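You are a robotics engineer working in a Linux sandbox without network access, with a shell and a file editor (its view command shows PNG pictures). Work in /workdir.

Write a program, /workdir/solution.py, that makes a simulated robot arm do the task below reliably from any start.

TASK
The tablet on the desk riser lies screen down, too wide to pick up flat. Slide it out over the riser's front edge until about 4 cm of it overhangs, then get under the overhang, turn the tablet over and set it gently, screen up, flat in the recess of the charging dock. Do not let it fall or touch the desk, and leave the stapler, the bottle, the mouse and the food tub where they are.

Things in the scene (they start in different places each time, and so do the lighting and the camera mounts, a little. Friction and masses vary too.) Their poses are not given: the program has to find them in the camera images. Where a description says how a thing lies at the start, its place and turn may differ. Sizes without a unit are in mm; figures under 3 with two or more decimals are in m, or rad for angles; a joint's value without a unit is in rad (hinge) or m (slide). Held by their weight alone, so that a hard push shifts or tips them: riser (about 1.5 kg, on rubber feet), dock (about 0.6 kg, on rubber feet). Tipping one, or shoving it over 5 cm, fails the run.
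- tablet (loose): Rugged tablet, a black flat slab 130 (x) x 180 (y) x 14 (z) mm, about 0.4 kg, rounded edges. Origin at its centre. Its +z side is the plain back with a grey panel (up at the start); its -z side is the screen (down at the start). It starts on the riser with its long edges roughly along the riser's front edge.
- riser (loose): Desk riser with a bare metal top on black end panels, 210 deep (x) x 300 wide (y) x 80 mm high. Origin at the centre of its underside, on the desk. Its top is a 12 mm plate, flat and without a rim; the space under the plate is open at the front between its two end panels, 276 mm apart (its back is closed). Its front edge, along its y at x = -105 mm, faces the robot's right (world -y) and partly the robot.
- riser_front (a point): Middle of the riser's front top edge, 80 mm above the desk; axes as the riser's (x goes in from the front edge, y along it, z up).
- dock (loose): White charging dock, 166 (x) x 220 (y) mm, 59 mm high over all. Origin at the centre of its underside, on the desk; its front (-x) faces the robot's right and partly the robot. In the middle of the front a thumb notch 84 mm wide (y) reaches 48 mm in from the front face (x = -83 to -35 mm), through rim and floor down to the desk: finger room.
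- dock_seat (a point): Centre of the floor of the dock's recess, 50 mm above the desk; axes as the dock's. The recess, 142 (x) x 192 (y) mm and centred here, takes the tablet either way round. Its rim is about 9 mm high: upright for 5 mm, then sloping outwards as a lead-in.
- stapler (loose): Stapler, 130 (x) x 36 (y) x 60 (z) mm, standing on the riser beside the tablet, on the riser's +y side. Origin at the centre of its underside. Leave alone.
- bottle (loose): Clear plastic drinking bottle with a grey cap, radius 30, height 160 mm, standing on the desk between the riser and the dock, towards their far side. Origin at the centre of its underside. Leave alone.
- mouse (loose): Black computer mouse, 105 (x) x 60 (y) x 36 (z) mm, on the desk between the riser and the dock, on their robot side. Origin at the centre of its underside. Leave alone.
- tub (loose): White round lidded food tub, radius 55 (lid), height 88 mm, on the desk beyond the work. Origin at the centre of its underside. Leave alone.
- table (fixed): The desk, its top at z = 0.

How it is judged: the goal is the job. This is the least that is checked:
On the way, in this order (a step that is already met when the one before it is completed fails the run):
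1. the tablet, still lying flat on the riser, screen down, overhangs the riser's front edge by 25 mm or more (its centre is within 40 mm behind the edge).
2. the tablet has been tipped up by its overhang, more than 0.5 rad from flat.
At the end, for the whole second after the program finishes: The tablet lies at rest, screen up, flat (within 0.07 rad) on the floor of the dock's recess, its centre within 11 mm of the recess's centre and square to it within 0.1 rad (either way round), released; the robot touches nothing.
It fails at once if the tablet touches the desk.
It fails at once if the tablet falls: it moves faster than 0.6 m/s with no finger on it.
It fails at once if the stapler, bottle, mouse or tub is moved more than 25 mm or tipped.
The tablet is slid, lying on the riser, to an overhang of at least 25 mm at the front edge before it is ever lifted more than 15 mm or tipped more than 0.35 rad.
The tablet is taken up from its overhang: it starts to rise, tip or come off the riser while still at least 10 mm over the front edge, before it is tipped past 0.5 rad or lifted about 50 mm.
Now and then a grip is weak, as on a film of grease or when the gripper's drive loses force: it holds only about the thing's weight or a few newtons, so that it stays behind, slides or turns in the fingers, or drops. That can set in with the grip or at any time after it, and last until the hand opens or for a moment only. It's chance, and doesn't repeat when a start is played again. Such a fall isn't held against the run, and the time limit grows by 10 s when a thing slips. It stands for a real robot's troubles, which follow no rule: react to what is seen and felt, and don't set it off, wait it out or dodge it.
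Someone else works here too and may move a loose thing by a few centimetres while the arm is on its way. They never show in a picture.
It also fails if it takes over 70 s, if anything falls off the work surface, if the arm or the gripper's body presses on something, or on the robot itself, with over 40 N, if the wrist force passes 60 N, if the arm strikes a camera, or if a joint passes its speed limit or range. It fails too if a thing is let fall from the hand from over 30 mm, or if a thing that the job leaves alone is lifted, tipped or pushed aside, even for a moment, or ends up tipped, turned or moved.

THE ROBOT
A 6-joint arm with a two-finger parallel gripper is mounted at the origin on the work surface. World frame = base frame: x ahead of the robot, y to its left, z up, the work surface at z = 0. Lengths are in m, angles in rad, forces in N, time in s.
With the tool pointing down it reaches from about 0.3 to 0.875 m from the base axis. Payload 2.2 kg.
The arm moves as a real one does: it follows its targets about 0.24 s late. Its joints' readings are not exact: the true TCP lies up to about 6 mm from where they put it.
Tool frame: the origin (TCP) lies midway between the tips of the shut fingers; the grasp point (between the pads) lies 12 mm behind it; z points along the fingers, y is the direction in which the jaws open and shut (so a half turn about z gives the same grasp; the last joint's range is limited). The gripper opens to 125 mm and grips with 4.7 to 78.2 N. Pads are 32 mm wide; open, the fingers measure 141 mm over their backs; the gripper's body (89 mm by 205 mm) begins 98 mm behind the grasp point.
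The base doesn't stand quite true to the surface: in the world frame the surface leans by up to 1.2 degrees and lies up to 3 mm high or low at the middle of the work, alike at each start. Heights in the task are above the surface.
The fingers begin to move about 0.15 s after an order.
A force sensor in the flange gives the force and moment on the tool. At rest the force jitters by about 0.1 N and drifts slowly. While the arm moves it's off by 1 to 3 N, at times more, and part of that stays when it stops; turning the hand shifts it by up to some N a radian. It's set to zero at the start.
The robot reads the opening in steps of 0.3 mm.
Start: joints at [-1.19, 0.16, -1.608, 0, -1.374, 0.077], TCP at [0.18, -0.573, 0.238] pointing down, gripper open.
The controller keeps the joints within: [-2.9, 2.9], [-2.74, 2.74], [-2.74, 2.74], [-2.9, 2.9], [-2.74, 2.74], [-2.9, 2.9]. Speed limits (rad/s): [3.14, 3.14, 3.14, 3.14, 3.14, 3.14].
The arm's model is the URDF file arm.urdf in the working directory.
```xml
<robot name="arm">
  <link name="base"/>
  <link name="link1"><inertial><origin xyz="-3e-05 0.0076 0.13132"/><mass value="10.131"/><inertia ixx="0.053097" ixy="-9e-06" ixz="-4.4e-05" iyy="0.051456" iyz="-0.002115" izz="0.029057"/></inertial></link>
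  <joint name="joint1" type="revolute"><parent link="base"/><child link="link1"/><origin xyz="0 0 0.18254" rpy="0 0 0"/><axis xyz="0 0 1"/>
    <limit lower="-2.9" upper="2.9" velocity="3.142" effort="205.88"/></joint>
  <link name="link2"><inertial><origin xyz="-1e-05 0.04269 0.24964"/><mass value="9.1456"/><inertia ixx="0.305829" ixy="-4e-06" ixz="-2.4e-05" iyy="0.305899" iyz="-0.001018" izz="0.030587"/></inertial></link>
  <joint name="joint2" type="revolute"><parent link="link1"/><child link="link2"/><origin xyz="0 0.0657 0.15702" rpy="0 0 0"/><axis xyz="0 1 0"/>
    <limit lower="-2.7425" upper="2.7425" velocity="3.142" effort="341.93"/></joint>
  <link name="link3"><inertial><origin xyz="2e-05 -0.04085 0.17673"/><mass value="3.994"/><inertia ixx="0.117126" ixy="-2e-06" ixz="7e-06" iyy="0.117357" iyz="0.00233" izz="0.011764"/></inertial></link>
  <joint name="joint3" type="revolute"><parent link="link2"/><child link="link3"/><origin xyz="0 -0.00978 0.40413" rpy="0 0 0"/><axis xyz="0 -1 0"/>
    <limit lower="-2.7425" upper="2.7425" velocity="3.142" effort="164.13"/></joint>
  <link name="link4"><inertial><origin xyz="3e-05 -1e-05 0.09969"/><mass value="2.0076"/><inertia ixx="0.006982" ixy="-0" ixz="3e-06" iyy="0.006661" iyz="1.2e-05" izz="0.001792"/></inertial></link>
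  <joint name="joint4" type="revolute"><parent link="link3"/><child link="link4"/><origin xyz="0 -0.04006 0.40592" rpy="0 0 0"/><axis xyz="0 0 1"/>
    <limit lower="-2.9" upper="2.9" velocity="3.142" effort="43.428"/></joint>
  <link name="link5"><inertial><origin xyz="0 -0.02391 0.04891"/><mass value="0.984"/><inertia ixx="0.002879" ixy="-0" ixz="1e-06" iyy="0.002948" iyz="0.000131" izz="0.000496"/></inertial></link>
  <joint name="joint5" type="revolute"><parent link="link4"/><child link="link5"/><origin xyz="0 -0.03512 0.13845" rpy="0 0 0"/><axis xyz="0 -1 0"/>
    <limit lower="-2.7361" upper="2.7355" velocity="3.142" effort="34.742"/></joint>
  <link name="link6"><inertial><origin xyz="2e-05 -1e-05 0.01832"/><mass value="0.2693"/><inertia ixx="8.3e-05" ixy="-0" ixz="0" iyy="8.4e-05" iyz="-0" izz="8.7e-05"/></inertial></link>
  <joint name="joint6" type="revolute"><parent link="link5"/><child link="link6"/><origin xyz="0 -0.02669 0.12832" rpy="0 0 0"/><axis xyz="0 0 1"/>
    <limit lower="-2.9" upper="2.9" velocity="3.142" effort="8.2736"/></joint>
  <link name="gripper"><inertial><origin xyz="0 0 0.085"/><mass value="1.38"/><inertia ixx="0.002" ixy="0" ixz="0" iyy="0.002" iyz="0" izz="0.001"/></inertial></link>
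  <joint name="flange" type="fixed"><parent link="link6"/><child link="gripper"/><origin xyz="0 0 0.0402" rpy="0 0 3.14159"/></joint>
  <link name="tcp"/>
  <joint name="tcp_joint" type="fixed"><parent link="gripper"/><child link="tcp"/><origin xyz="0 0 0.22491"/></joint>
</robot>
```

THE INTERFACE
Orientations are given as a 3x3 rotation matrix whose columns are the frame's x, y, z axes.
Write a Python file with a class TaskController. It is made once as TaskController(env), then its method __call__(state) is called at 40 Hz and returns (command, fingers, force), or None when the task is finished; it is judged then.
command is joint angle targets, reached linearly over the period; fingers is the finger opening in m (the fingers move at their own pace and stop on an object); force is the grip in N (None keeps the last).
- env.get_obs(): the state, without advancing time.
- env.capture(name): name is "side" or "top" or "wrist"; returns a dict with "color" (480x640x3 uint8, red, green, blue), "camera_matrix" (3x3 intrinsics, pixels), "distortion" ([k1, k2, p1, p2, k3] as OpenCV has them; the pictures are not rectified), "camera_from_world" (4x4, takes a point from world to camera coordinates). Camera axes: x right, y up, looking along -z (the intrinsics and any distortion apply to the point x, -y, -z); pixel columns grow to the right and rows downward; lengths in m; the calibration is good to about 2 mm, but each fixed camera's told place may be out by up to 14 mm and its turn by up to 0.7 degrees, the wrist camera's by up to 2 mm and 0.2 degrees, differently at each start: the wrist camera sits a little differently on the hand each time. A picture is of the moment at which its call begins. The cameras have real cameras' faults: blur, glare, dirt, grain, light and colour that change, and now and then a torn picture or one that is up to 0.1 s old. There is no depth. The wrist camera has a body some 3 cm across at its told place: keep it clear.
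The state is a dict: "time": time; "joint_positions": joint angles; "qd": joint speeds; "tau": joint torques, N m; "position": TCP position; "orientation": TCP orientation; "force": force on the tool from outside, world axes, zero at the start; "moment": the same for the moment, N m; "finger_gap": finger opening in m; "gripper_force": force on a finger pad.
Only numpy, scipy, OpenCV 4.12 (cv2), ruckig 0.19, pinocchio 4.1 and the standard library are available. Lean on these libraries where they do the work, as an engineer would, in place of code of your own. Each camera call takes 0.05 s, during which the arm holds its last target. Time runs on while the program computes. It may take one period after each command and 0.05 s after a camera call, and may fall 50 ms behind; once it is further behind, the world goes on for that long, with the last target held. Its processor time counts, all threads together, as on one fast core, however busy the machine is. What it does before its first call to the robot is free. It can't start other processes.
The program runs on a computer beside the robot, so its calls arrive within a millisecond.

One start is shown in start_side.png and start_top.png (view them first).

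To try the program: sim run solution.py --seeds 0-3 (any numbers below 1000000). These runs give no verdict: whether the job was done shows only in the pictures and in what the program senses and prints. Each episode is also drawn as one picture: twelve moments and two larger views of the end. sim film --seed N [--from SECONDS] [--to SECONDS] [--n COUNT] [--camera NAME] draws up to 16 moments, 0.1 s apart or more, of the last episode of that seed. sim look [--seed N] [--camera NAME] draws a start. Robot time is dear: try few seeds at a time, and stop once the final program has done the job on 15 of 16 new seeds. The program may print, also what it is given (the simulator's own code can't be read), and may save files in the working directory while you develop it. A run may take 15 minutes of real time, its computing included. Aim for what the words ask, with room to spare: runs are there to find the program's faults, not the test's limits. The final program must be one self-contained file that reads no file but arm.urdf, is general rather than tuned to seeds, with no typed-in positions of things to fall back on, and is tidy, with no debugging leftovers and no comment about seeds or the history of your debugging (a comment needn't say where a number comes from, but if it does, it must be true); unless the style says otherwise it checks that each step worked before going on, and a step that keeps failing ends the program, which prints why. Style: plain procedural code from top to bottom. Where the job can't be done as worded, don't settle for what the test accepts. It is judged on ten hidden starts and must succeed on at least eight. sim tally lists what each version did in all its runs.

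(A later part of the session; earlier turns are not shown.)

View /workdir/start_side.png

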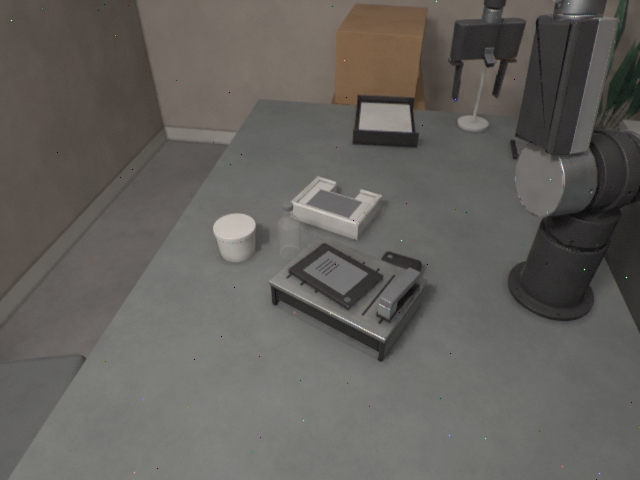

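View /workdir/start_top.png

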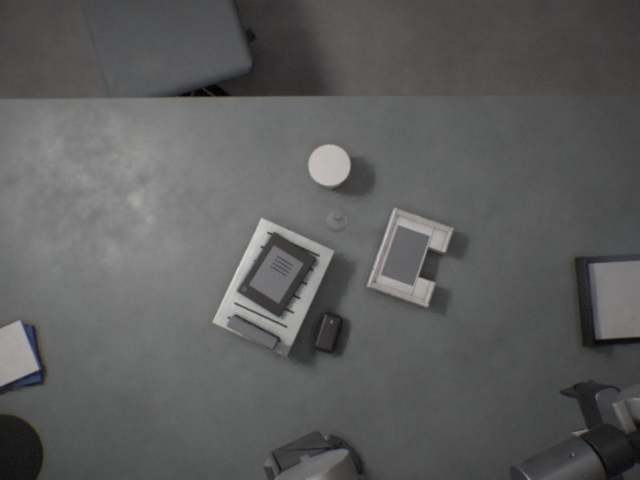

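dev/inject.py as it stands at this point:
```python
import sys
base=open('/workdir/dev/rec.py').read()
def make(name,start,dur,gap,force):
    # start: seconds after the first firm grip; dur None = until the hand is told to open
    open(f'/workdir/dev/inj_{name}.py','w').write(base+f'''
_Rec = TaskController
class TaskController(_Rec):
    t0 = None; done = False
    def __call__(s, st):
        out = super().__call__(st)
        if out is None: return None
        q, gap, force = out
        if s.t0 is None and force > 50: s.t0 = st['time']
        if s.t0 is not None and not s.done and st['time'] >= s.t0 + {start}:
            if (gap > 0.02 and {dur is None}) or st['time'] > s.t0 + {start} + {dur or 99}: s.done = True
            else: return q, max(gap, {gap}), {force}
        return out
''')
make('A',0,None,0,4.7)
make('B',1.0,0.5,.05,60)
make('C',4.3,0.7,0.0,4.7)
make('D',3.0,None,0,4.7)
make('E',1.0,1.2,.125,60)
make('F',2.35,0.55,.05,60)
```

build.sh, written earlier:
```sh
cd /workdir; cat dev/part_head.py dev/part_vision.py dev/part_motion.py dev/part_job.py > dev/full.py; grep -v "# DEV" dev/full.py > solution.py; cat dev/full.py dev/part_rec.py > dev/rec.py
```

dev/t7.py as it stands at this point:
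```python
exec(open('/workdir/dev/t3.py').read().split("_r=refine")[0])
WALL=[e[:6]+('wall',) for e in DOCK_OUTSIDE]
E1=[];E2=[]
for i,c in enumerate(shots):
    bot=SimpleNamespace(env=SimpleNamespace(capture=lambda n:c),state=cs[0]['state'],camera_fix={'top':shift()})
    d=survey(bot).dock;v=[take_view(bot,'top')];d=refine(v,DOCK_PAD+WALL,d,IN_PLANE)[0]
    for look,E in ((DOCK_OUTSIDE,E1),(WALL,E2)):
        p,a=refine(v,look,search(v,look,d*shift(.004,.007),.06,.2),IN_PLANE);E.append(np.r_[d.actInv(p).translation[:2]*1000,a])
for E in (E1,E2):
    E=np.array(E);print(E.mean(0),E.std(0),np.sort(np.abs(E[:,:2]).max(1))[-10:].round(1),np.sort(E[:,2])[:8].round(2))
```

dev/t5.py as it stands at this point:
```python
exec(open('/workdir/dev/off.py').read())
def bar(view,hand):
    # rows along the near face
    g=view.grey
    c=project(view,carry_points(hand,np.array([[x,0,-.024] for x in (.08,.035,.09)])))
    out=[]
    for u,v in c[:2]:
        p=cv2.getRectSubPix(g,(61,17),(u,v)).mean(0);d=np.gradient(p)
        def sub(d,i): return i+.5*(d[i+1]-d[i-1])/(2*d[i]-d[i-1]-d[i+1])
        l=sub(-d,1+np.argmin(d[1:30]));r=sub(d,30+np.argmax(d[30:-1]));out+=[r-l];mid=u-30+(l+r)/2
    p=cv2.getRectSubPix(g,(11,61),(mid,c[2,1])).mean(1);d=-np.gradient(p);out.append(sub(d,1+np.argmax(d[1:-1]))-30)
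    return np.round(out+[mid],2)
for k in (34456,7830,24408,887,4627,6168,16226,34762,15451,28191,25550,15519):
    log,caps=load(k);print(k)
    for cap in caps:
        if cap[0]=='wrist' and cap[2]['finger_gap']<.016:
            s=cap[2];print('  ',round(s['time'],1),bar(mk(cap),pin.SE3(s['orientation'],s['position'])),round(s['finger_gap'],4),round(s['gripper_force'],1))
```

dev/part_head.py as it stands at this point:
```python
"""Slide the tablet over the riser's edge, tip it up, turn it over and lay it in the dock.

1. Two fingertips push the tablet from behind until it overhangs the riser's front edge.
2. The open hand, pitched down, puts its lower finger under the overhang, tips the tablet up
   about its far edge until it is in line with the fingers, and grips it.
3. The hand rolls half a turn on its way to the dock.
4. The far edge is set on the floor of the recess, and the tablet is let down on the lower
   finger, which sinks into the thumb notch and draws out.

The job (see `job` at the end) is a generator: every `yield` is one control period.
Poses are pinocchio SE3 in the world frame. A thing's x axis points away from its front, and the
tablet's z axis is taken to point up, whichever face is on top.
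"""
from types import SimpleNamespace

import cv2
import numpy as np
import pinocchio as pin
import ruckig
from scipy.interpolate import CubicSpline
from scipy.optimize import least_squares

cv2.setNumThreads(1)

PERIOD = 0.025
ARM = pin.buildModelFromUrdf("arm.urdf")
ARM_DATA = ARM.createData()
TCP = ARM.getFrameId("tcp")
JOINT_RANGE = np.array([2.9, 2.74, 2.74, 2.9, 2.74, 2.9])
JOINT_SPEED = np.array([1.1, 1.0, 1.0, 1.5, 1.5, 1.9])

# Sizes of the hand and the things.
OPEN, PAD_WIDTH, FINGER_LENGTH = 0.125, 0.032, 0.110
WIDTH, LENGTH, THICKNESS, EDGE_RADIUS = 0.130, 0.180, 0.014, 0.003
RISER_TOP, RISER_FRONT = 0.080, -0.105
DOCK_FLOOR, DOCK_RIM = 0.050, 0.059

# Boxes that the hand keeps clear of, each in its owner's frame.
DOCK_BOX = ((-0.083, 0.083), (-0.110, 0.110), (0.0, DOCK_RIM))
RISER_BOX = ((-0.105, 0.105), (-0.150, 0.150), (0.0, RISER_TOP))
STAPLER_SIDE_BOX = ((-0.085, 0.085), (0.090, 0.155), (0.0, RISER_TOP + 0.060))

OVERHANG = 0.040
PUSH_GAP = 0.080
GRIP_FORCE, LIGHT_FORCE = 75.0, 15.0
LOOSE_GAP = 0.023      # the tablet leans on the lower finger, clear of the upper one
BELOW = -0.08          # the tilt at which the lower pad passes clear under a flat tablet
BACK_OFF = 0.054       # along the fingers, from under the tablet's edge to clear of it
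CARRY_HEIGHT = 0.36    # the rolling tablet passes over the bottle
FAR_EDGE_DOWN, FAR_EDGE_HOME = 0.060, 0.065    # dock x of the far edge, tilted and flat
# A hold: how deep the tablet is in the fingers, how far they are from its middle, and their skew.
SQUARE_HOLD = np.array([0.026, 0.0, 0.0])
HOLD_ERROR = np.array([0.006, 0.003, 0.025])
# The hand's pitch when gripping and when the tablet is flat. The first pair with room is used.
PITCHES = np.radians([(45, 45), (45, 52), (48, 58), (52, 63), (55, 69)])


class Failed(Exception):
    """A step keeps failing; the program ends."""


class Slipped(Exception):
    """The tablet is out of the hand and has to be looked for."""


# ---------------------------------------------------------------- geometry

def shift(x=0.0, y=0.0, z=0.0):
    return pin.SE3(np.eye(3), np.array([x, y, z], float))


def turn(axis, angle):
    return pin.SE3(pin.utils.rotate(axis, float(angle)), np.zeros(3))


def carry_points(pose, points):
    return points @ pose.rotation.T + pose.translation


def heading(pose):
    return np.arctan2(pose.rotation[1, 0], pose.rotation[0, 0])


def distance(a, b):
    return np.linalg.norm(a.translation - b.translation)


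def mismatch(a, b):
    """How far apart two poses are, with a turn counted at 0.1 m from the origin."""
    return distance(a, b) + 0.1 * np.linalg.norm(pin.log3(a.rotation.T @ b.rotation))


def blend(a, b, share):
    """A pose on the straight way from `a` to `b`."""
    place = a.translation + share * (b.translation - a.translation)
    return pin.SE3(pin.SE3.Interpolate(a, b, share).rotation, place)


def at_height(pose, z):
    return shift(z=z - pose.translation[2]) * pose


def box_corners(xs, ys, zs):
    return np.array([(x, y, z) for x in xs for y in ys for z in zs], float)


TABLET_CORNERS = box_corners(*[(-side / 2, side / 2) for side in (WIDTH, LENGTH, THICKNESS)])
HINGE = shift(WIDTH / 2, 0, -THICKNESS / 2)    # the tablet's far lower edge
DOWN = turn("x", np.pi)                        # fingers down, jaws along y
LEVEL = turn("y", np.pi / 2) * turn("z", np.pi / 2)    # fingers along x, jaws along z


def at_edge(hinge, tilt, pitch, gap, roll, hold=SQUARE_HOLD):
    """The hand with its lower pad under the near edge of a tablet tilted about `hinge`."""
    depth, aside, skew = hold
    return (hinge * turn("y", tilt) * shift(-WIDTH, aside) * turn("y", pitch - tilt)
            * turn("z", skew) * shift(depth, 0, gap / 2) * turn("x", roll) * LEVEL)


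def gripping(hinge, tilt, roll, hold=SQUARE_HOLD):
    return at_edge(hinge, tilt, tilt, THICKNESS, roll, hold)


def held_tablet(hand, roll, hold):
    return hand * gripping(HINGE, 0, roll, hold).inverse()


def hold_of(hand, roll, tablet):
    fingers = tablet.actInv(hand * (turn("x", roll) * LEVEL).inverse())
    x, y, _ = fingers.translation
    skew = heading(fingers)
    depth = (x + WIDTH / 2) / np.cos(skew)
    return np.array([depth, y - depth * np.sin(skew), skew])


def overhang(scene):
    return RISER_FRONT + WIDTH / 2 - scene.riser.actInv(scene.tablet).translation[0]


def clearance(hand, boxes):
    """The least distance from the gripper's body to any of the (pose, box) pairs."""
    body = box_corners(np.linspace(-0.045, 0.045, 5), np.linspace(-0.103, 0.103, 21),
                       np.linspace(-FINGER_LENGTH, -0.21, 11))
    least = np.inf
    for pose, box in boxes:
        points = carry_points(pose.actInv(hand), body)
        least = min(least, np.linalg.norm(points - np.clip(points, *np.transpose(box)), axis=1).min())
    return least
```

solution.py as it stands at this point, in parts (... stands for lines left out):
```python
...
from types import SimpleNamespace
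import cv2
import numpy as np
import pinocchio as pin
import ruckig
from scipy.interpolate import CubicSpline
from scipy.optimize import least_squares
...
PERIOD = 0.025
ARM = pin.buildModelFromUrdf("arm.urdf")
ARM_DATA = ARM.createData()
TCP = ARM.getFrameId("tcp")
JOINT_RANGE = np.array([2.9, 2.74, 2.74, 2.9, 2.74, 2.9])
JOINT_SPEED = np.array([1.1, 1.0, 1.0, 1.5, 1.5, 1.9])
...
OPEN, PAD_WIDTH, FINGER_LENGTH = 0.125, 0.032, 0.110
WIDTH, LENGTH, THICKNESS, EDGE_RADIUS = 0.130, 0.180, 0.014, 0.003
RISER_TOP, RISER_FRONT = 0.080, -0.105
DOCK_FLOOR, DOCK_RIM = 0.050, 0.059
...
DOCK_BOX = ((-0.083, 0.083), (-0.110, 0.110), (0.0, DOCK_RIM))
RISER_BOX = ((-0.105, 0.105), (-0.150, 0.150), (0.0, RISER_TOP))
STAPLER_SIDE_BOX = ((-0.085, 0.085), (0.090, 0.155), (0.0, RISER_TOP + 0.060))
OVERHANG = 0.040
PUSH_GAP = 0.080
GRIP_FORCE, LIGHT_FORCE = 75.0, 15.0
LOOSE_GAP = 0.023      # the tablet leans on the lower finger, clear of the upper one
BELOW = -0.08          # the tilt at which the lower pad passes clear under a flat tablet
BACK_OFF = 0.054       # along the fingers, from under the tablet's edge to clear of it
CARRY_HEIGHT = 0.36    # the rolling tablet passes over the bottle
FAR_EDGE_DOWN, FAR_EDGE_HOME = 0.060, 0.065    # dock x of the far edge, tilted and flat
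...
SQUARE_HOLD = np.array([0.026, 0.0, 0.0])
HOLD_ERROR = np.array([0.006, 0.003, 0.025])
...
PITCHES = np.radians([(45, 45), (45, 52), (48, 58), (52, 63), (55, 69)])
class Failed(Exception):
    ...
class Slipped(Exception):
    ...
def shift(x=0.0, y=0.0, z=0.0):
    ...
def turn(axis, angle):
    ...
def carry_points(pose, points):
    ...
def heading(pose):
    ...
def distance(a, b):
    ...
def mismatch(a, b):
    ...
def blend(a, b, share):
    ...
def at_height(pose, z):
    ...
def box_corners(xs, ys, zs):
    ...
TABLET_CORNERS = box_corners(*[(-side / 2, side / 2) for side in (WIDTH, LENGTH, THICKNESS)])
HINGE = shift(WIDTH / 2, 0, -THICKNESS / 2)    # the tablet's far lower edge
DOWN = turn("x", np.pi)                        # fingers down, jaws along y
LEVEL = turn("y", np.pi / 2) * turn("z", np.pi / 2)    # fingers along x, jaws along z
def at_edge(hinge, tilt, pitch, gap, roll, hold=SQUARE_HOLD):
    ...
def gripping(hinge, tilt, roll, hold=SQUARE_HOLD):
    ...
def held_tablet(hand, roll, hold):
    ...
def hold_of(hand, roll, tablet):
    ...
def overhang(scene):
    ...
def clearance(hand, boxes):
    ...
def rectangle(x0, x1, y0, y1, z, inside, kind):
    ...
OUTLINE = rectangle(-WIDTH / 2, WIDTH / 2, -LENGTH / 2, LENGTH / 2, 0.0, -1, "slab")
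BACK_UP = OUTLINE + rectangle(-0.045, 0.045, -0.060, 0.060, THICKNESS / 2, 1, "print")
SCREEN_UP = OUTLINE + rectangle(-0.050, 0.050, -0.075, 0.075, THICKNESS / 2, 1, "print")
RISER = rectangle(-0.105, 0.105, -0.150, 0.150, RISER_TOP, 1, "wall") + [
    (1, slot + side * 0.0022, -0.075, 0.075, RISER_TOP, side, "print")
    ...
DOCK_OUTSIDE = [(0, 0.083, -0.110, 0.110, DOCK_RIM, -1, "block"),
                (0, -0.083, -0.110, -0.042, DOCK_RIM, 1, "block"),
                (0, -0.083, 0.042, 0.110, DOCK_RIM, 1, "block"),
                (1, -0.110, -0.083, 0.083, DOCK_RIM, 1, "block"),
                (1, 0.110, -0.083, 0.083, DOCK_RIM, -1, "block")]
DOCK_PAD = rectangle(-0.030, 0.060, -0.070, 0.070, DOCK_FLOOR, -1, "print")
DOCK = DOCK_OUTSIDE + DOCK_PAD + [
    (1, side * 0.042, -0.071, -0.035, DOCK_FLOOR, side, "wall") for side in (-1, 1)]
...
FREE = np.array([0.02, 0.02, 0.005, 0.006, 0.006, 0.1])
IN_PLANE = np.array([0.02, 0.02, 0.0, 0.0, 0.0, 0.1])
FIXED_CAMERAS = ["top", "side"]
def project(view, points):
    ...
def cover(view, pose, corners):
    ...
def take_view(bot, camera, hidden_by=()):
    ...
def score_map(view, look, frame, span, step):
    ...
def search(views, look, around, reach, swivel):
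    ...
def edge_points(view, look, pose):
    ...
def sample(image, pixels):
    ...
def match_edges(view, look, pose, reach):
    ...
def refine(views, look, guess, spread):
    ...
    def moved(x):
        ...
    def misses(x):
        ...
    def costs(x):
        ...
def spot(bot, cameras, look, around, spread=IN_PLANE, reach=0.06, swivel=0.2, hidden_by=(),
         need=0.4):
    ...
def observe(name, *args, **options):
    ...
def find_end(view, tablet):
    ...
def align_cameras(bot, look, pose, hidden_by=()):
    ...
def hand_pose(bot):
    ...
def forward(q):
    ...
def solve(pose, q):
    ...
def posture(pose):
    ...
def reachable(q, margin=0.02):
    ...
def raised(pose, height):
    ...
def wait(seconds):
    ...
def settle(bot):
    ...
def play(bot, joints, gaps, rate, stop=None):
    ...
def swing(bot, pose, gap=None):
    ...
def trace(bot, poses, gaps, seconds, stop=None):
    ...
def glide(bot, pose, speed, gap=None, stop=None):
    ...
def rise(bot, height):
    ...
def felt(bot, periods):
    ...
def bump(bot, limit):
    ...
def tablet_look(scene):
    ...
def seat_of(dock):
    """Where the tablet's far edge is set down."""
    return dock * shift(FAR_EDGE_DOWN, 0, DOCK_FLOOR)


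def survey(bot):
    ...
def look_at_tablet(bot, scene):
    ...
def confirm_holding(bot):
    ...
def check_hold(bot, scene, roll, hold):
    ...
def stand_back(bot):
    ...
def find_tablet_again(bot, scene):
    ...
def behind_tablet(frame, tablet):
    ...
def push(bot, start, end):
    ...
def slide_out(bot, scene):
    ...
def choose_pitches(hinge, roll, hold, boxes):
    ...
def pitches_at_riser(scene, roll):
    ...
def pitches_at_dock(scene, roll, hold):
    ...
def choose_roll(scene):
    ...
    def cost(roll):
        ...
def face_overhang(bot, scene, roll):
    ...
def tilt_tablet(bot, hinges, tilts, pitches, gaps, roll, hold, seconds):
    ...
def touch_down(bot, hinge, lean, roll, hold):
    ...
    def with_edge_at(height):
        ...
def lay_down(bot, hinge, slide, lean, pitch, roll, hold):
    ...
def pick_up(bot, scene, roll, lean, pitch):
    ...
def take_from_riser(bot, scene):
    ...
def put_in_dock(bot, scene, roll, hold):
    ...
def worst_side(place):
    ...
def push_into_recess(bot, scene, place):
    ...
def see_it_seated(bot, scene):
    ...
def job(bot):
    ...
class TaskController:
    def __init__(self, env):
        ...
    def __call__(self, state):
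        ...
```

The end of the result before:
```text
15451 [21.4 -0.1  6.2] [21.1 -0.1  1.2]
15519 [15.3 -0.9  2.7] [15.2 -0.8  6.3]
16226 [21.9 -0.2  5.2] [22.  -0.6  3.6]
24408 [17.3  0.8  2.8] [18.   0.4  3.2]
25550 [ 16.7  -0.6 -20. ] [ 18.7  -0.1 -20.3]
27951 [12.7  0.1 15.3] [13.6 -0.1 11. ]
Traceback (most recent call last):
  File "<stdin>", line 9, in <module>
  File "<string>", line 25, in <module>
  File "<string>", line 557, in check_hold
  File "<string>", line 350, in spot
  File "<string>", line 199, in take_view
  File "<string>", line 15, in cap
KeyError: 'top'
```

```bash
cd /workdir; cat > dev/t8.py <<'E'
exec(open('/workdir/dev/t3.py').read().split("_r=refine")[0])
H=np.vstack([box_corners((-.016,.016),(-.071,.071),(0,)),box_corners((-.045,.045),(-.103,.103),(-.11,))])
q0=cs[0]['state']['joint_positions'];out=[]
def low(a,b): return min(carry_points(forward(a+(b-a)*s),H)[:,2].min() for s in np.linspace(0,1,40))
for i,c in enumerate(shots):
    bot=SimpleNamespace(env=SimpleNamespace(capture=lambda n:c),state=cs[0]['state'],camera_fix={'top':shift()})
    sc=survey(bot);lane=sc.riser.actInv(sc.tablet).translation[1]
    sc.tablet=sc.riser*shift(-.015,lane,.08)*HINGE.inverse();roll=choose_roll(sc)
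    a=pitches_at_riser(sc,roll);b=pitches_at_dock(sc,roll+np.pi,SQUARE_HOLD)
    look=posture(sc.riser*shift(-.1,lane,.22)*DOWN);pe=posture(sc.riser*shift(.009,lane,.21)*DOWN)
    ready=at_edge(sc.tablet*HINGE,BELOW,a[1],OPEN,roll)*shift(z=-BACK_OFF);r=posture(raised(ready,ready.translation[2]+.05))
    o=posture(raised(at_edge(seat_of(sc.dock),BELOW,b[1],OPEN,roll+np.pi)*shift(z=-BACK_OFF),.25))
    st=min(clearance(forward(pe+(r-pe)*s),[(sc.riser,STAPLER_SIDE_BOX)]) for s in np.linspace(0,1,15))
    out.append([low(q0,look),low(pe,r),low(o,q0),low(q0,posture(sc.dock*shift(-.08,0,.22)*DOWN)),st,all(reachable(x) for x in (look,pe,r,o))])
print(np.min(out,0))
E
python3 dev/t8.py; python3 dev/inject.py;  sim run dev/rec.py --seeds 404,207,128,205 | grep -v drawn
```

```text
[[ 0. -0.  1.]
 [ 1.  0.  0.]
 [-0.  1.  0.]]
[0.22   0.1277 0.1834 0.22   0.1364 1.    ]
seed 404: ran (45.67 s, 0.29 s of it while the program computed)
  peaks (forces smoothed over 0.04 s; joint_speed as a share of its limit): {'wrist_N': 6.32, 'joint_speed': 0.6}; upsets: ['dock was moved 27 mm at 27.7 s']
  printed:
       pitches [45. 45.] 3.141592653589793
       overhang 0.0364
       raw [ 0.0239 -0.0001 -0.0024]   hold [ 0.0239 -0.0011 -0.0024] 36.4 36.1
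       raw [0.0142 0.0002 0.0111]   hold [0.0142 0.0002 0.0111] 17.9 20.5
       pitches [45. 45.] 6.283185307179586
       raw [ 0.0145 -0.0001  0.0103]   hold [ 0.0145 -0.0001  0.0103] 38.0 38.1
       pitches [45. 45.] 6.283185307179586
       raw [0.0149 0.0001 0.0108]   hold [0.0149 0.0006 0.0108] 44.2 45.3
       landed [ 0.0015  0.0023 -0.0009] 5.214804998645974
       final [ 0.0041 -0.0023  0.057 ] -0.002
    The tablet lies screen up in the dock.
    log 27951
seed 207: ran (44.36 s, 0.36 s of it while the program computed)
  peaks (forces smoothed over 0.04 s; joint_speed as a share of its limit): {'wrist_N': 4.19, 'joint_speed': 0.6}; upsets: ['dock was moved 16 mm at 1.4 s']
  printed:
       pitches [45. 45.] 3.141592653589793
       overhang 0.0347
       raw [ 0.0244 -0.0001  0.0003]   hold [ 0.0244 -0.0001  0.0003] 29.0 27.7
       raw [0.0183 0.0009 0.0077]   hold [ 0.0183 -0.0011  0.0077] 46.5 45.4
       pitches [45. 45.] 6.283185307179586
       raw [0.0191 0.0008 0.0178]   hold [ 0.0191 -0.0007  0.0178] 34.0 33.8
       landed [0.0012 0.0014 0.0002] 4.566369357325631
       final [0.0027 0.0016 0.057 ] -0.007
    The tablet lies screen up in the dock.
    log 15519
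seed 128: ran (44.58 s, 0.31 s of it while the program computed)
  peaks (forces smoothed over 0.04 s; joint_speed as a share of its limit): {'wrist_N': 4.97, 'joint_speed': 0.61}
  printed:
       pitches [45. 45.] 0.0
       overhang 0.0383
       raw [ 0.025   0.0009 -0.0051]   hold [ 0.025   0.0009 -0.0051] 1.5 7.8
       raw [ 0.025   0.0011 -0.0058]   hold [ 0.025   0.0011 -0.0058] 1.6 7.8
    The cameras do not show the hold; going by the finger gap.
       raw [ 0.0178 -0.005   0.0053]   hold [0.0178 0.0012 0.0053] 12.8 12.3
       pitches [55. 69.] 3.141592653589793
       raw [ 0.0178 -0.004   0.0022]   hold [0.0178 0.0011 0.0022] 11.3 11.3
       landed [ 0.0013  0.0018 -0.0011] 6.741162340636279
       final [-0.0008  0.0017  0.057 ] -0.001
    The tablet lies screen up in the dock.
    log 887
seed 205: ran (43.88 s, 0.28 s of it while the program computed)
  peaks (forces smoothed over 0.04 s; joint_speed as a share of its limit): {'wrist_N': 4.34, 'joint_speed': 0.6}; upsets: ['dock was moved 21 mm at 27.1 s']
  printed:
       pitches [45. 45.] 3.141592653589793
       overhang 0.0374
       raw [ 0.0251 -0.001   0.0002]   hold [0.0251 0.0005 0.0002] 36.5 35.9
       raw [ 0.0235 -0.0023  0.0031]   hold [ 0.0235 -0.0009  0.0031] 40.7 40.6
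       pitches [45. 45.] 6.283185307179586
       raw [ 0.0231 -0.0014  0.0067]   hold [ 0.0231 -0.0005  0.0067] 27.8 27.9
       landed [0.0004 0.0001 0.002 ] 4.929266511642118
       final [0.0035 0.0005 0.057 ] -0.005
    The tablet lies screen up in the dock.
    log 28191
4 run
```

```bash
cd /workdir; sed -i 's/^for k in (.*/for k in (27951,15519,887,28191):/; s/-.024\]/-.026]/' dev/t5.py; python3 dev/t5.py | uniq -w 8; python3 dev/show.py 27951 19 32; python3 - <<'E'
exec(open('/workdir/dev/off.py').read())
log,caps=load(27951)
for s,o in log[::8]:
    if 19.5<s['time']<30:
        R=s['orientation'];print(round(s['time'],1),round(s['position'][2],3),round(s['joint_positions'][5],2),(R.T@s['force']).round(1),(R.T@s['moment']).round(3),round(s['finger_gap'],4),round(s['gripper_force'],1))
E
```

View /tmp/m.png

```text
27951
   21.8 [ 23.09  22.47   4.89 309.86] 0.0135 75.0
   26.9 [ 10.28   5.04   5.96 300.75] 0.0135 75.0
   28.8 [ 23.62  22.49   5.12 310.06] 0.0135 75.0
   30.6 [ 23.23  22.54   5.35 309.82] 0.0135 75.0
15519
   22.4 [ 24.54  23.37   2.5  303.62] 0.0139 74.1
   27.4 [ 24.38  23.25   2.09 303.4 ] 0.0139 74.1
   29.4 [ 23.51  22.32   2.45 303.68] 0.0139 74.1
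887
   23.0 [ 25.21  23.45 -12.01 308.37] 0.0139 73.6
   28.2 [ 25.5   23.87   1.48 308.21] 0.0139 73.6
   30.2 [ 25.58  23.84   1.5  308.24] 0.0139 73.6
28191
   22.5 [ 24.41  23.4    1.88 303.93] 0.0139 74.5
   27.4 [ 25.05  24.3    1.69 304.25] 0.0139 74.5
   29.4 [ 23.98  23.06   1.94 304.39] 0.0139 74.5
19.6 0.163 -0.31 [0.9 0.6 3.5] [-1.476  0.133  0.028] 0.0176 0.8
19.8 0.163 -0.32 [0.7 0.  4.6] [-1.368  0.02  -0.029] 0.0139 15.0
20.0 0.162 -0.32 [ 0.4 -0.7  4.6] [-1.24  -0.002 -0.029] 0.0139 15.0
20.2 0.162 -0.32 [ 0.5 -1.4  4. ] [-1.054 -0.047 -0.057] 0.0139 73.3
20.4 0.162 -0.32 [ 0.4 -1.8  3.8] [-0.901 -0.024 -0.059] 0.0135 75.0
20.6 0.162 -0.32 [ 0.8 -2.4  3.1] [-0.742  0.054 -0.077] 0.0135 75.0
20.8 0.162 -0.32 [ 1.3 -2.8  2.7] [-0.589  0.148 -0.09 ] 0.0135 75.0
21.0 0.162 -0.32 [ 1.  -3.   3.9] [-0.636  0.298 -0.116] 0.0135 75.0
21.2 0.164 -0.31 [0.8 2.9 6.3] [-2.359  0.032  0.065] 0.0135 75.0
21.4 0.173 -0.3 [1.3 2.1 5.8] [-2.198  0.135  0.056] 0.0135 75.0
21.6 0.176 -0.29 [1.6 2.2 4.9] [-2.237  0.048  0.057] 0.0135 75.0
21.8 0.177 -0.29 [0.7 2.8 5.6] [-2.242  0.057  0.042] 0.0135 75.0
22.2 0.178 -0.29 [1.  2.5 6.1] [-2.254  0.064  0.047] 0.0135 75.0
22.4 0.182 -0.28 [1.6 2.9 7.2] [-2.382  0.057  0.055] 0.0135 75.0
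22.6 0.206 -0.24 [1.2 2.8 6.7] [-2.355  0.055  0.075] 0.0135 75.0
22.8 0.246 -0.18 [1.7 2.7 5.2] [-2.255  0.056  0.06 ] 0.0135 75.0
23.0 0.289 -0.11 [1.7 1.4 5.3] [-2.238  0.056  0.066] 0.0135 75.0
23.2 0.33 -0.05 [-0.1  1.   5.7] [-2.108  0.054  0.069] 0.0135 75.0
23.4 0.352 -0.02 [1.3 0.9 4.8] [-2.137  0.058  0.075] 0.0135 75.0
23.6 0.357 -0.0 [0.9 1.5 6.1] [-2.238  0.078  0.071] 0.0135 75.0
23.8 0.36 0.1 [1.2 0.8 6.3] [-2.129  0.263  0.063] 0.0135 75.0
24.0 0.36 0.36 [1.2 1.3 6.6] [-2.036  0.898  0.074] 0.0135 75.0
24.2 0.36 0.71 [2.7 0.  7.1] [-1.582  1.637  0.074] 0.0135 75.0
24.4 0.36 1.08 [1.8 1.4 5.9] [-0.824  2.146  0.041] 0.0135 75.0
24.6 0.359 1.46 [1.2 1.5 5.7] [0.092 2.298 0.003] 0.0135 75.0
24.8 0.359 1.84 [ 1.6 -1.6  5.7] [ 0.984  2.082 -0.015] 0.0135 75.0
25.0 0.359 2.22 [2.  0.4 6.1] [ 1.71   1.53  -0.031] 0.0135 75.0
25.2 0.359 2.55 [ 0.6 -0.8  5.4] [ 2.207  0.838 -0.043] 0.0135 75.0
25.4 0.359 2.73 [ 1.8 -0.1  5.8] [ 2.302  0.406 -0.055] 0.0135 75.0
25.6 0.359 2.79 [ 1.3 -0.5  5.5] [ 2.217  0.315 -0.031] 0.0135 75.0
25.8 0.349 2.79 [1.4 0.6 4.7] [ 2.114  0.146 -0.052] 0.0135 75.0
26.0 0.317 2.77 [ 2.4 -0.1  4.5] [ 2.218  0.187 -0.054] 0.0135 75.0
26.2 0.279 2.74 [1.1 0.  4.9] [ 2.244  0.123 -0.053] 0.0135 75.0
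26.4 0.243 2.71 [ 1.5 -0.8  6.4] [ 2.362  0.089 -0.076] 0.0135 75.0
26.6 0.225 2.69 [ 1.9 -1.3  5.9] [ 2.331  0.082 -0.057] 0.0135 75.0
26.8 0.22 2.69 [ 1.  -0.3  5.5] [ 2.257  0.071 -0.05 ] 0.0135 75.0
27.6 0.219 2.69 [ 1.4 -0.7  5.2] [ 2.251  0.07  -0.044] 0.0135 75.0
27.8 0.217 2.68 [ 1.3 -0.2  4.9] [ 2.189  0.074 -0.042] 0.0135 75.0
28.0 0.208 2.67 [1.  0.6 5.1] [ 2.183  0.093 -0.076] 0.0135 75.0
28.2 0.188 2.65 [ 1.1 -0.2  4.7] [ 2.257  0.071 -0.046] 0.0135 75.0
28.4 0.17 2.63 [ 0.9 -0.7  5.7] [ 2.323  0.081 -0.061] 0.0135 75.0
28.6 0.162 2.62 [1.  0.  5.5] [ 2.265  0.093 -0.058] 0.0135 75.0
28.8 0.161 2.61 [ 1.1 -0.1  5.5] [ 2.247  0.095 -0.063] 0.0135 75.0
29.6 0.16 2.61 [ 1.  -0.4  5.3] [ 2.23   0.092 -0.051] 0.0135 75.0
29.8 0.159 2.61 [ 1.6 -0.8  5.4] [ 2.235  0.25  -0.037] 0.0135 75.0
30.0 0.16 2.61 [ 0.9 -0.4  5.3] [ 2.214  0.114 -0.037] 0.0135 75.0
```

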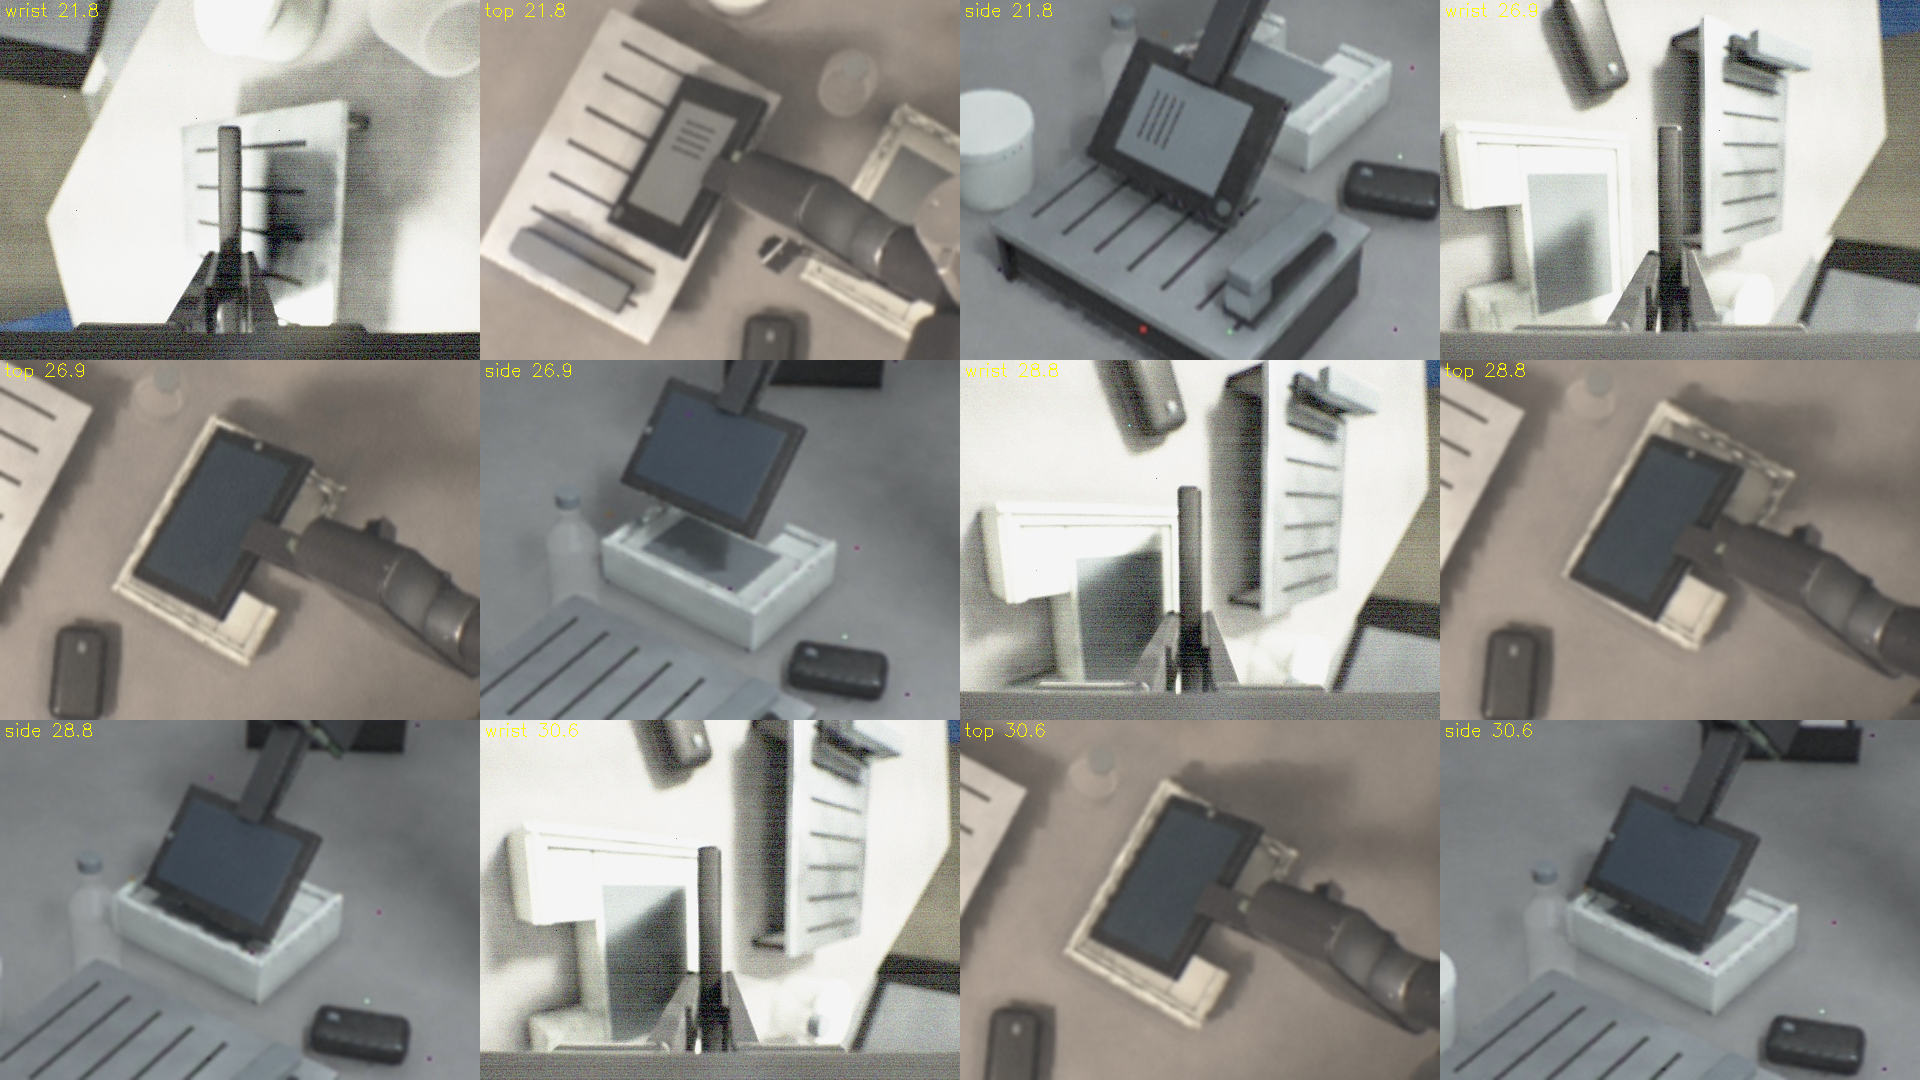

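```bash
cd /workdir; sed -i 's/75.0, 15.0/60.0, 15.0/; s/np.array(\[0.026, 0.0, 0.0\])/np.array([0.024, 0.0, 0.0])/' dev/part_head.py; sh dev/build.sh; python3 dev/inject.py
sed 's/shift(FAR_EDGE_DOWN, 0, DOCK_FLOOR)/shift(FAR_EDGE_DOWN, 0.017, DOCK_FLOOR)/' dev/rec.py > dev/inj_Y.py; sed 's/shift(FAR_EDGE_DOWN, 0, DOCK_FLOOR)/shift(FAR_EDGE_DOWN - 0.016, 0, DOCK_FLOOR)/' dev/rec.py > dev/inj_X.py
sim run dev/inj_Y.py --seeds 404; sim run dev/inj_X.py --seeds 400; sim run dev/inj_C.py --seeds 205
```

```text
seed 404: ran (57.02 s, 0.27 s of it while the program computed)
  peaks (forces smoothed over 0.04 s; joint_speed as a share of its limit): {'wrist_N': 6.33, 'joint_speed': 0.61}; upsets: ['dock was moved 27 mm at 27.9 s']
  printed:
       pitches [45. 45.] 3.141592653589793
       overhang 0.0366
       raw [ 0.022  -0.0002 -0.0011]   hold [ 0.022  -0.0007 -0.0011] 30.7 30.2
       raw [0.0115 0.0008 0.0105]   hold [ 0.0115 -0.0003  0.0105] 16.8 16.5
       pitches [45. 45.] 6.283185307179586
       raw [0.0118 0.0006 0.0129]   hold [ 0.0118 -0.0004  0.0129] 34.3 34.7
       pitches [45. 45.] 6.283185307179586
       raw [0.0126 0.0016 0.0097]   hold [ 0.0126 -0.      0.0097] 34.5 35.1
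       landed [-0.0004 -0.0032  0.0043] 4.163777466399795
       final [0.0024 0.0097 0.057 ] -0.019
    The tablet rides on the dock's rim; pushing it in.
       final [ 0.0038 -0.0018  0.057 ] 0.0
    The tablet lies screen up in the dock.
    log 27951
seed 404 drawn, picture: /workdir/pics/film_61_404.png
1 run
seed 400: ran (57.41 s, 0.33 s of it while the program computed)
  peaks (forces smoothed over 0.04 s; joint_speed as a share of its limit): {'wrist_N': 5.65, 'joint_speed': 0.62}
  printed:
       pitches [45. 45.] 0.0
       overhang 0.0401
       raw [ 0.0266  0.0005 -0.007 ]   hold [ 0.0266  0.001  -0.007 ] 34.1 36.6
       raw [ 0.0185 -0.0026  0.0092]   hold [ 0.0185 -0.      0.0092] 24.3 22.7
       pitches [45. 45.] 3.141592653589793
       raw [ 0.0178 -0.003   0.0098]   hold [ 0.0178 -0.0005  0.0098] 21.1 20.9
       landed [0.0011 0.0006 0.0014] 3.903466799712408
       final [-0.0123  0.0018  0.057 ] -0.004
    The tablet rides on the dock's rim; pushing it in.
       final [-0.007   0.0023  0.057 ] -0.001
    The tablet lies screen up in the dock.
    log 45243
seed 400 drawn, picture: /workdir/pics/film_62_400.png
1 run
seed 205: ran (43.71 s, 0.26 s of it while the program computed)
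  peaks (forces smoothed over 0.04 s; joint_speed as a share of its limit): {'wrist_N': 4.43, 'joint_speed': 0.61}; upsets: ['dock was moved 21 mm at 27.1 s']
  printed:
       pitches [45. 45.] 3.141592653589793
       overhang 0.0373
       raw [ 0.0231 -0.0009 -0.0003]   hold [ 0.0231  0.0001 -0.0003] 31.9 32.7
       raw [ 0.0194 -0.0022 -0.422 ]   hold [ 0.0194 -0.0014 -0.422 ] 5.0 5.7
       pitches [45. 45.] 6.283185307179586
       raw [ 0.0204 -0.0008 -0.4174]   hold [ 0.0204 -0.0008 -0.4174] 6.2 6.2
       landed [-0.0004 -0.002   0.0041] 4.640449918114909
       final [ 0.0034 -0.002   0.057 ] -0.004
    The tablet lies screen up in the dock.
    log 28191
seed 205 drawn, picture: /workdir/pics/film_63_205.png
1 run
```

```bash
cd /workdir; sim film --seed 400 --from 49.5 --to 54 --n 12 --camera side;  sim film --seed 400 --from 46 --to 54 --n 12 --camera wrist; python3 dev/show.py 45243 38 60
```

```text
picture: /workdir/pics/part_0_400.png
picture: /workdir/pics/part_1_400.png
```

View /workdir/pics/part_1_400.png

View /tmp/m.png

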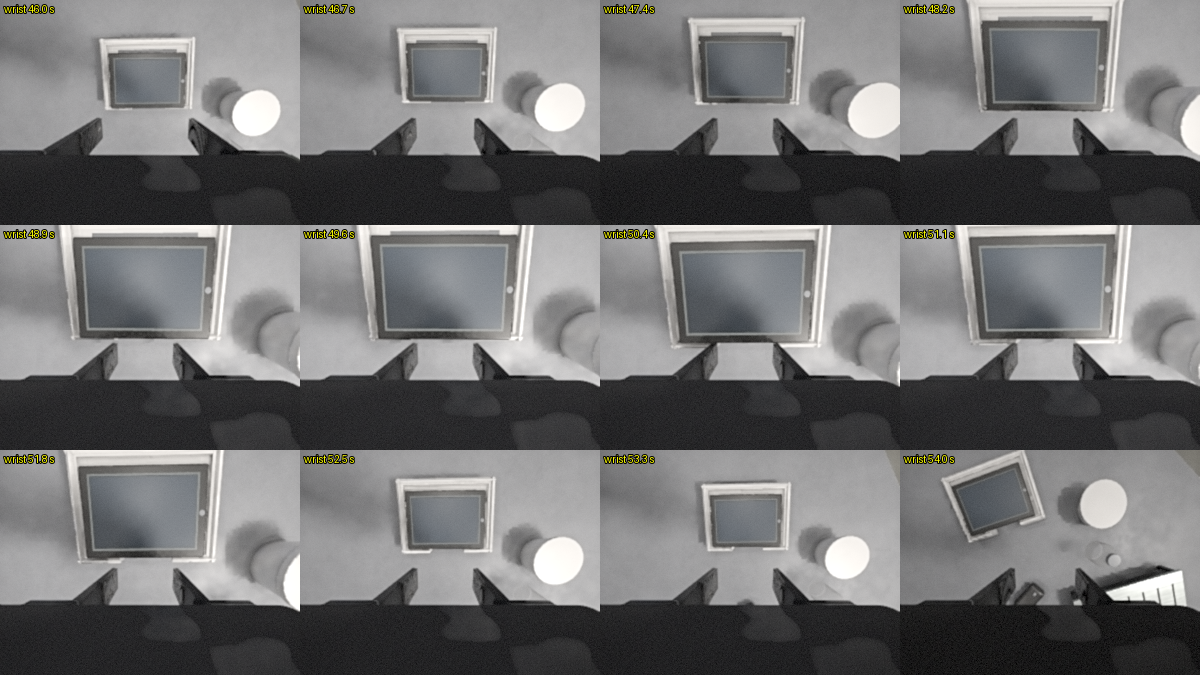

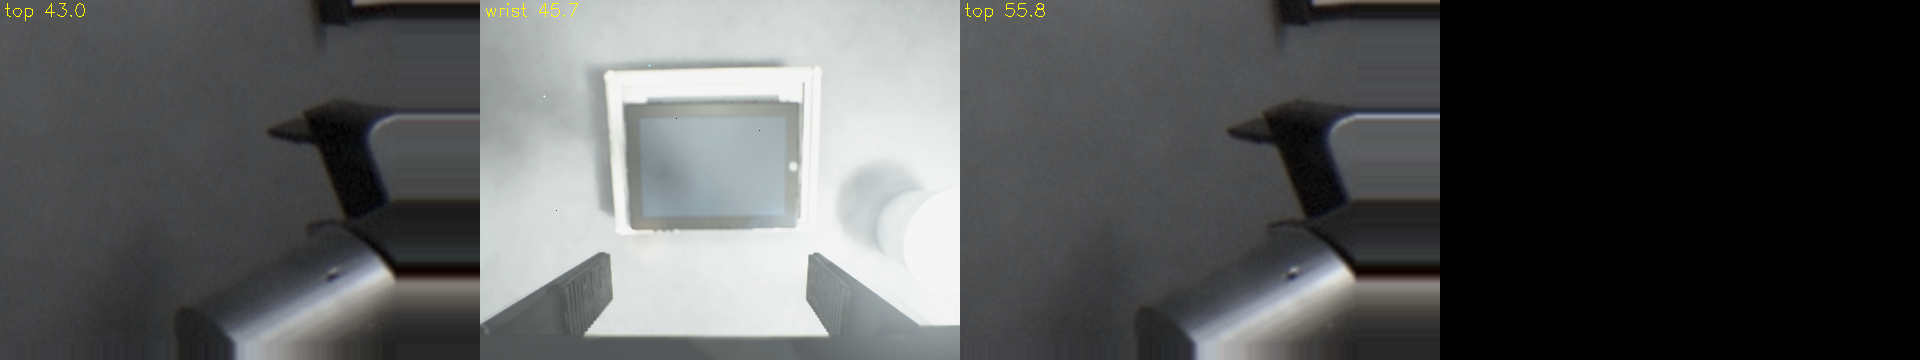

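```bash
cd /workdir; grep -n -i -E "DEV|trace_fit|seed|pickle" solution.py; awk 'length>104' solution.py; md5sum solution.py; sim run solution.py --seeds 500-515 | grep -v drawn
```

```text
34a8dbb5d41556ed220b9c599eaff621  solution.py
seed 500: ran (45.91 s, 0.56 s of it while the program computed)
  peaks (forces smoothed over 0.04 s; joint_speed as a share of its limit): {'wrist_N': 5.57, 'joint_speed': 0.61}; upsets: ['dock was moved 22 mm at 29.3 s']
  printed:
    The tablet lies screen up in the dock.
seed 501: ran (43.85 s, 0.3 s of it while the program computed)
  peaks (forces smoothed over 0.04 s; joint_speed as a share of its limit): {'wrist_N': 5.33, 'joint_speed': 0.6}
  printed:
    The tablet lies screen up in the dock.
seed 502: ran (43.84 s, 0.32 s of it while the program computed)
  peaks (forces smoothed over 0.04 s; joint_speed as a share of its limit): {'wrist_N': 5.96, 'joint_speed': 0.61}; upsets: ['dock was moved 20 mm at 27.5 s']
  printed:
    The tablet lies screen up in the dock.
seed 503: ran (44.53 s, 0.33 s of it while the program computed)
  peaks (forces smoothed over 0.04 s; joint_speed as a share of its limit): {'wrist_N': 6.01, 'joint_speed': 0.61}
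  printed:
    The tablet lies screen up in the dock.
seed 504: ran (44.98 s, 0.43 s of it while the program computed)
  peaks (forces smoothed over 0.04 s; joint_speed as a share of its limit): {'wrist_N': 5.52, 'joint_speed': 0.6}
  printed:
    The tablet lies screen up in the dock.
seed 505: ran (44.13 s, 0.4 s of it while the program computed)
  peaks (forces smoothed over 0.04 s; joint_speed as a share of its limit): {'wrist_N': 4.31, 'joint_speed': 0.6}
  printed:
    The tablet lies screen up in the dock.
seed 506: ran (44.27 s, 0.47 s of it while the program computed)
  peaks (forces smoothed over 0.04 s; joint_speed as a share of its limit): {'wrist_N': 4.51, 'joint_speed': 0.61}; upsets: ['dock was moved 34 mm at 27.2 s']
  printed:
    The tablet lies screen up in the dock.
seed 507: ran (43.97 s, 0.32 s of it while the program computed)
  peaks (forces smoothed over 0.04 s; joint_speed as a share of its limit): {'wrist_N': 5.95, 'joint_speed': 0.6}
  printed:
    The tablet lies screen up in the dock.
seed 508: ran (45.45 s, 0.33 s of it while the program computed)
  peaks (forces smoothed over 0.04 s; joint_speed as a share of its limit): {'wrist_N': 5.41, 'joint_speed': 0.61}; upsets: ['dock was moved 34 mm at 29.1 s']
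  printed:
    The tablet lies screen up in the dock.
seed 509: ran (44.94 s, 0.37 s of it while the program computed)
  peaks (forces smoothed over 0.04 s; joint_speed as a share of its limit): {'wrist_N': 6.54, 'joint_speed': 0.6}
  printed:
    The tablet lies screen up in the dock.
seed 510: ran (43.95 s, 0.33 s of it while the program computed)
  peaks (forces smoothed over 0.04 s; joint_speed as a share of its limit): {'wrist_N': 5.6, 'joint_speed': 0.6}
  printed:
    The tablet lies screen up in the dock.
seed 511: ran (44.34 s, 0.39 s of it while the program computed)
  peaks (forces smoothed over 0.04 s; joint_speed as a share of its limit): {'wrist_N': 5.82, 'joint_speed': 0.6}
  printed:
    The tablet lies screen up in the dock.
seed 512: ran (44.18 s, 0.33 s of it while the program computed)
  peaks (forces smoothed over 0.04 s; joint_speed as a share of its limit): {'wrist_N': 4.64, 'joint_speed': 0.6}
  printed:
    The tablet lies screen up in the dock.
seed 513: ran (44.16 s, 0.33 s of it while the program computed)
  peaks (forces smoothed over 0.04 s; joint_speed as a share of its limit): {'wrist_N': 6.06, 'joint_speed': 0.61}; upsets: ['dock was moved 31 mm at 27.4 s']
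  printed:
    The tablet lies screen up in the dock.
seed 514: ran (43.96 s, 0.43 s of it while the program computed)
  peaks (forces smoothed over 0.04 s; joint_speed as a share of its limit): {'wrist_N': 4.62, 'joint_speed': 0.6}
  printed:
    The tablet lies screen up in the dock.
seed 515: ran (76.17 s, 0.32 s of it while the program computed)
  peaks (forces smoothed over 0.04 s; joint_speed as a share of its limit): {'wrist_N': 5.33, 'joint_speed': 0.61}
  printed:
    The grip is weak; putting the tablet back to take it afresh.
    The overhang is too short; pushing again.
    The tablet lies screen up in the dock.
16 run
```

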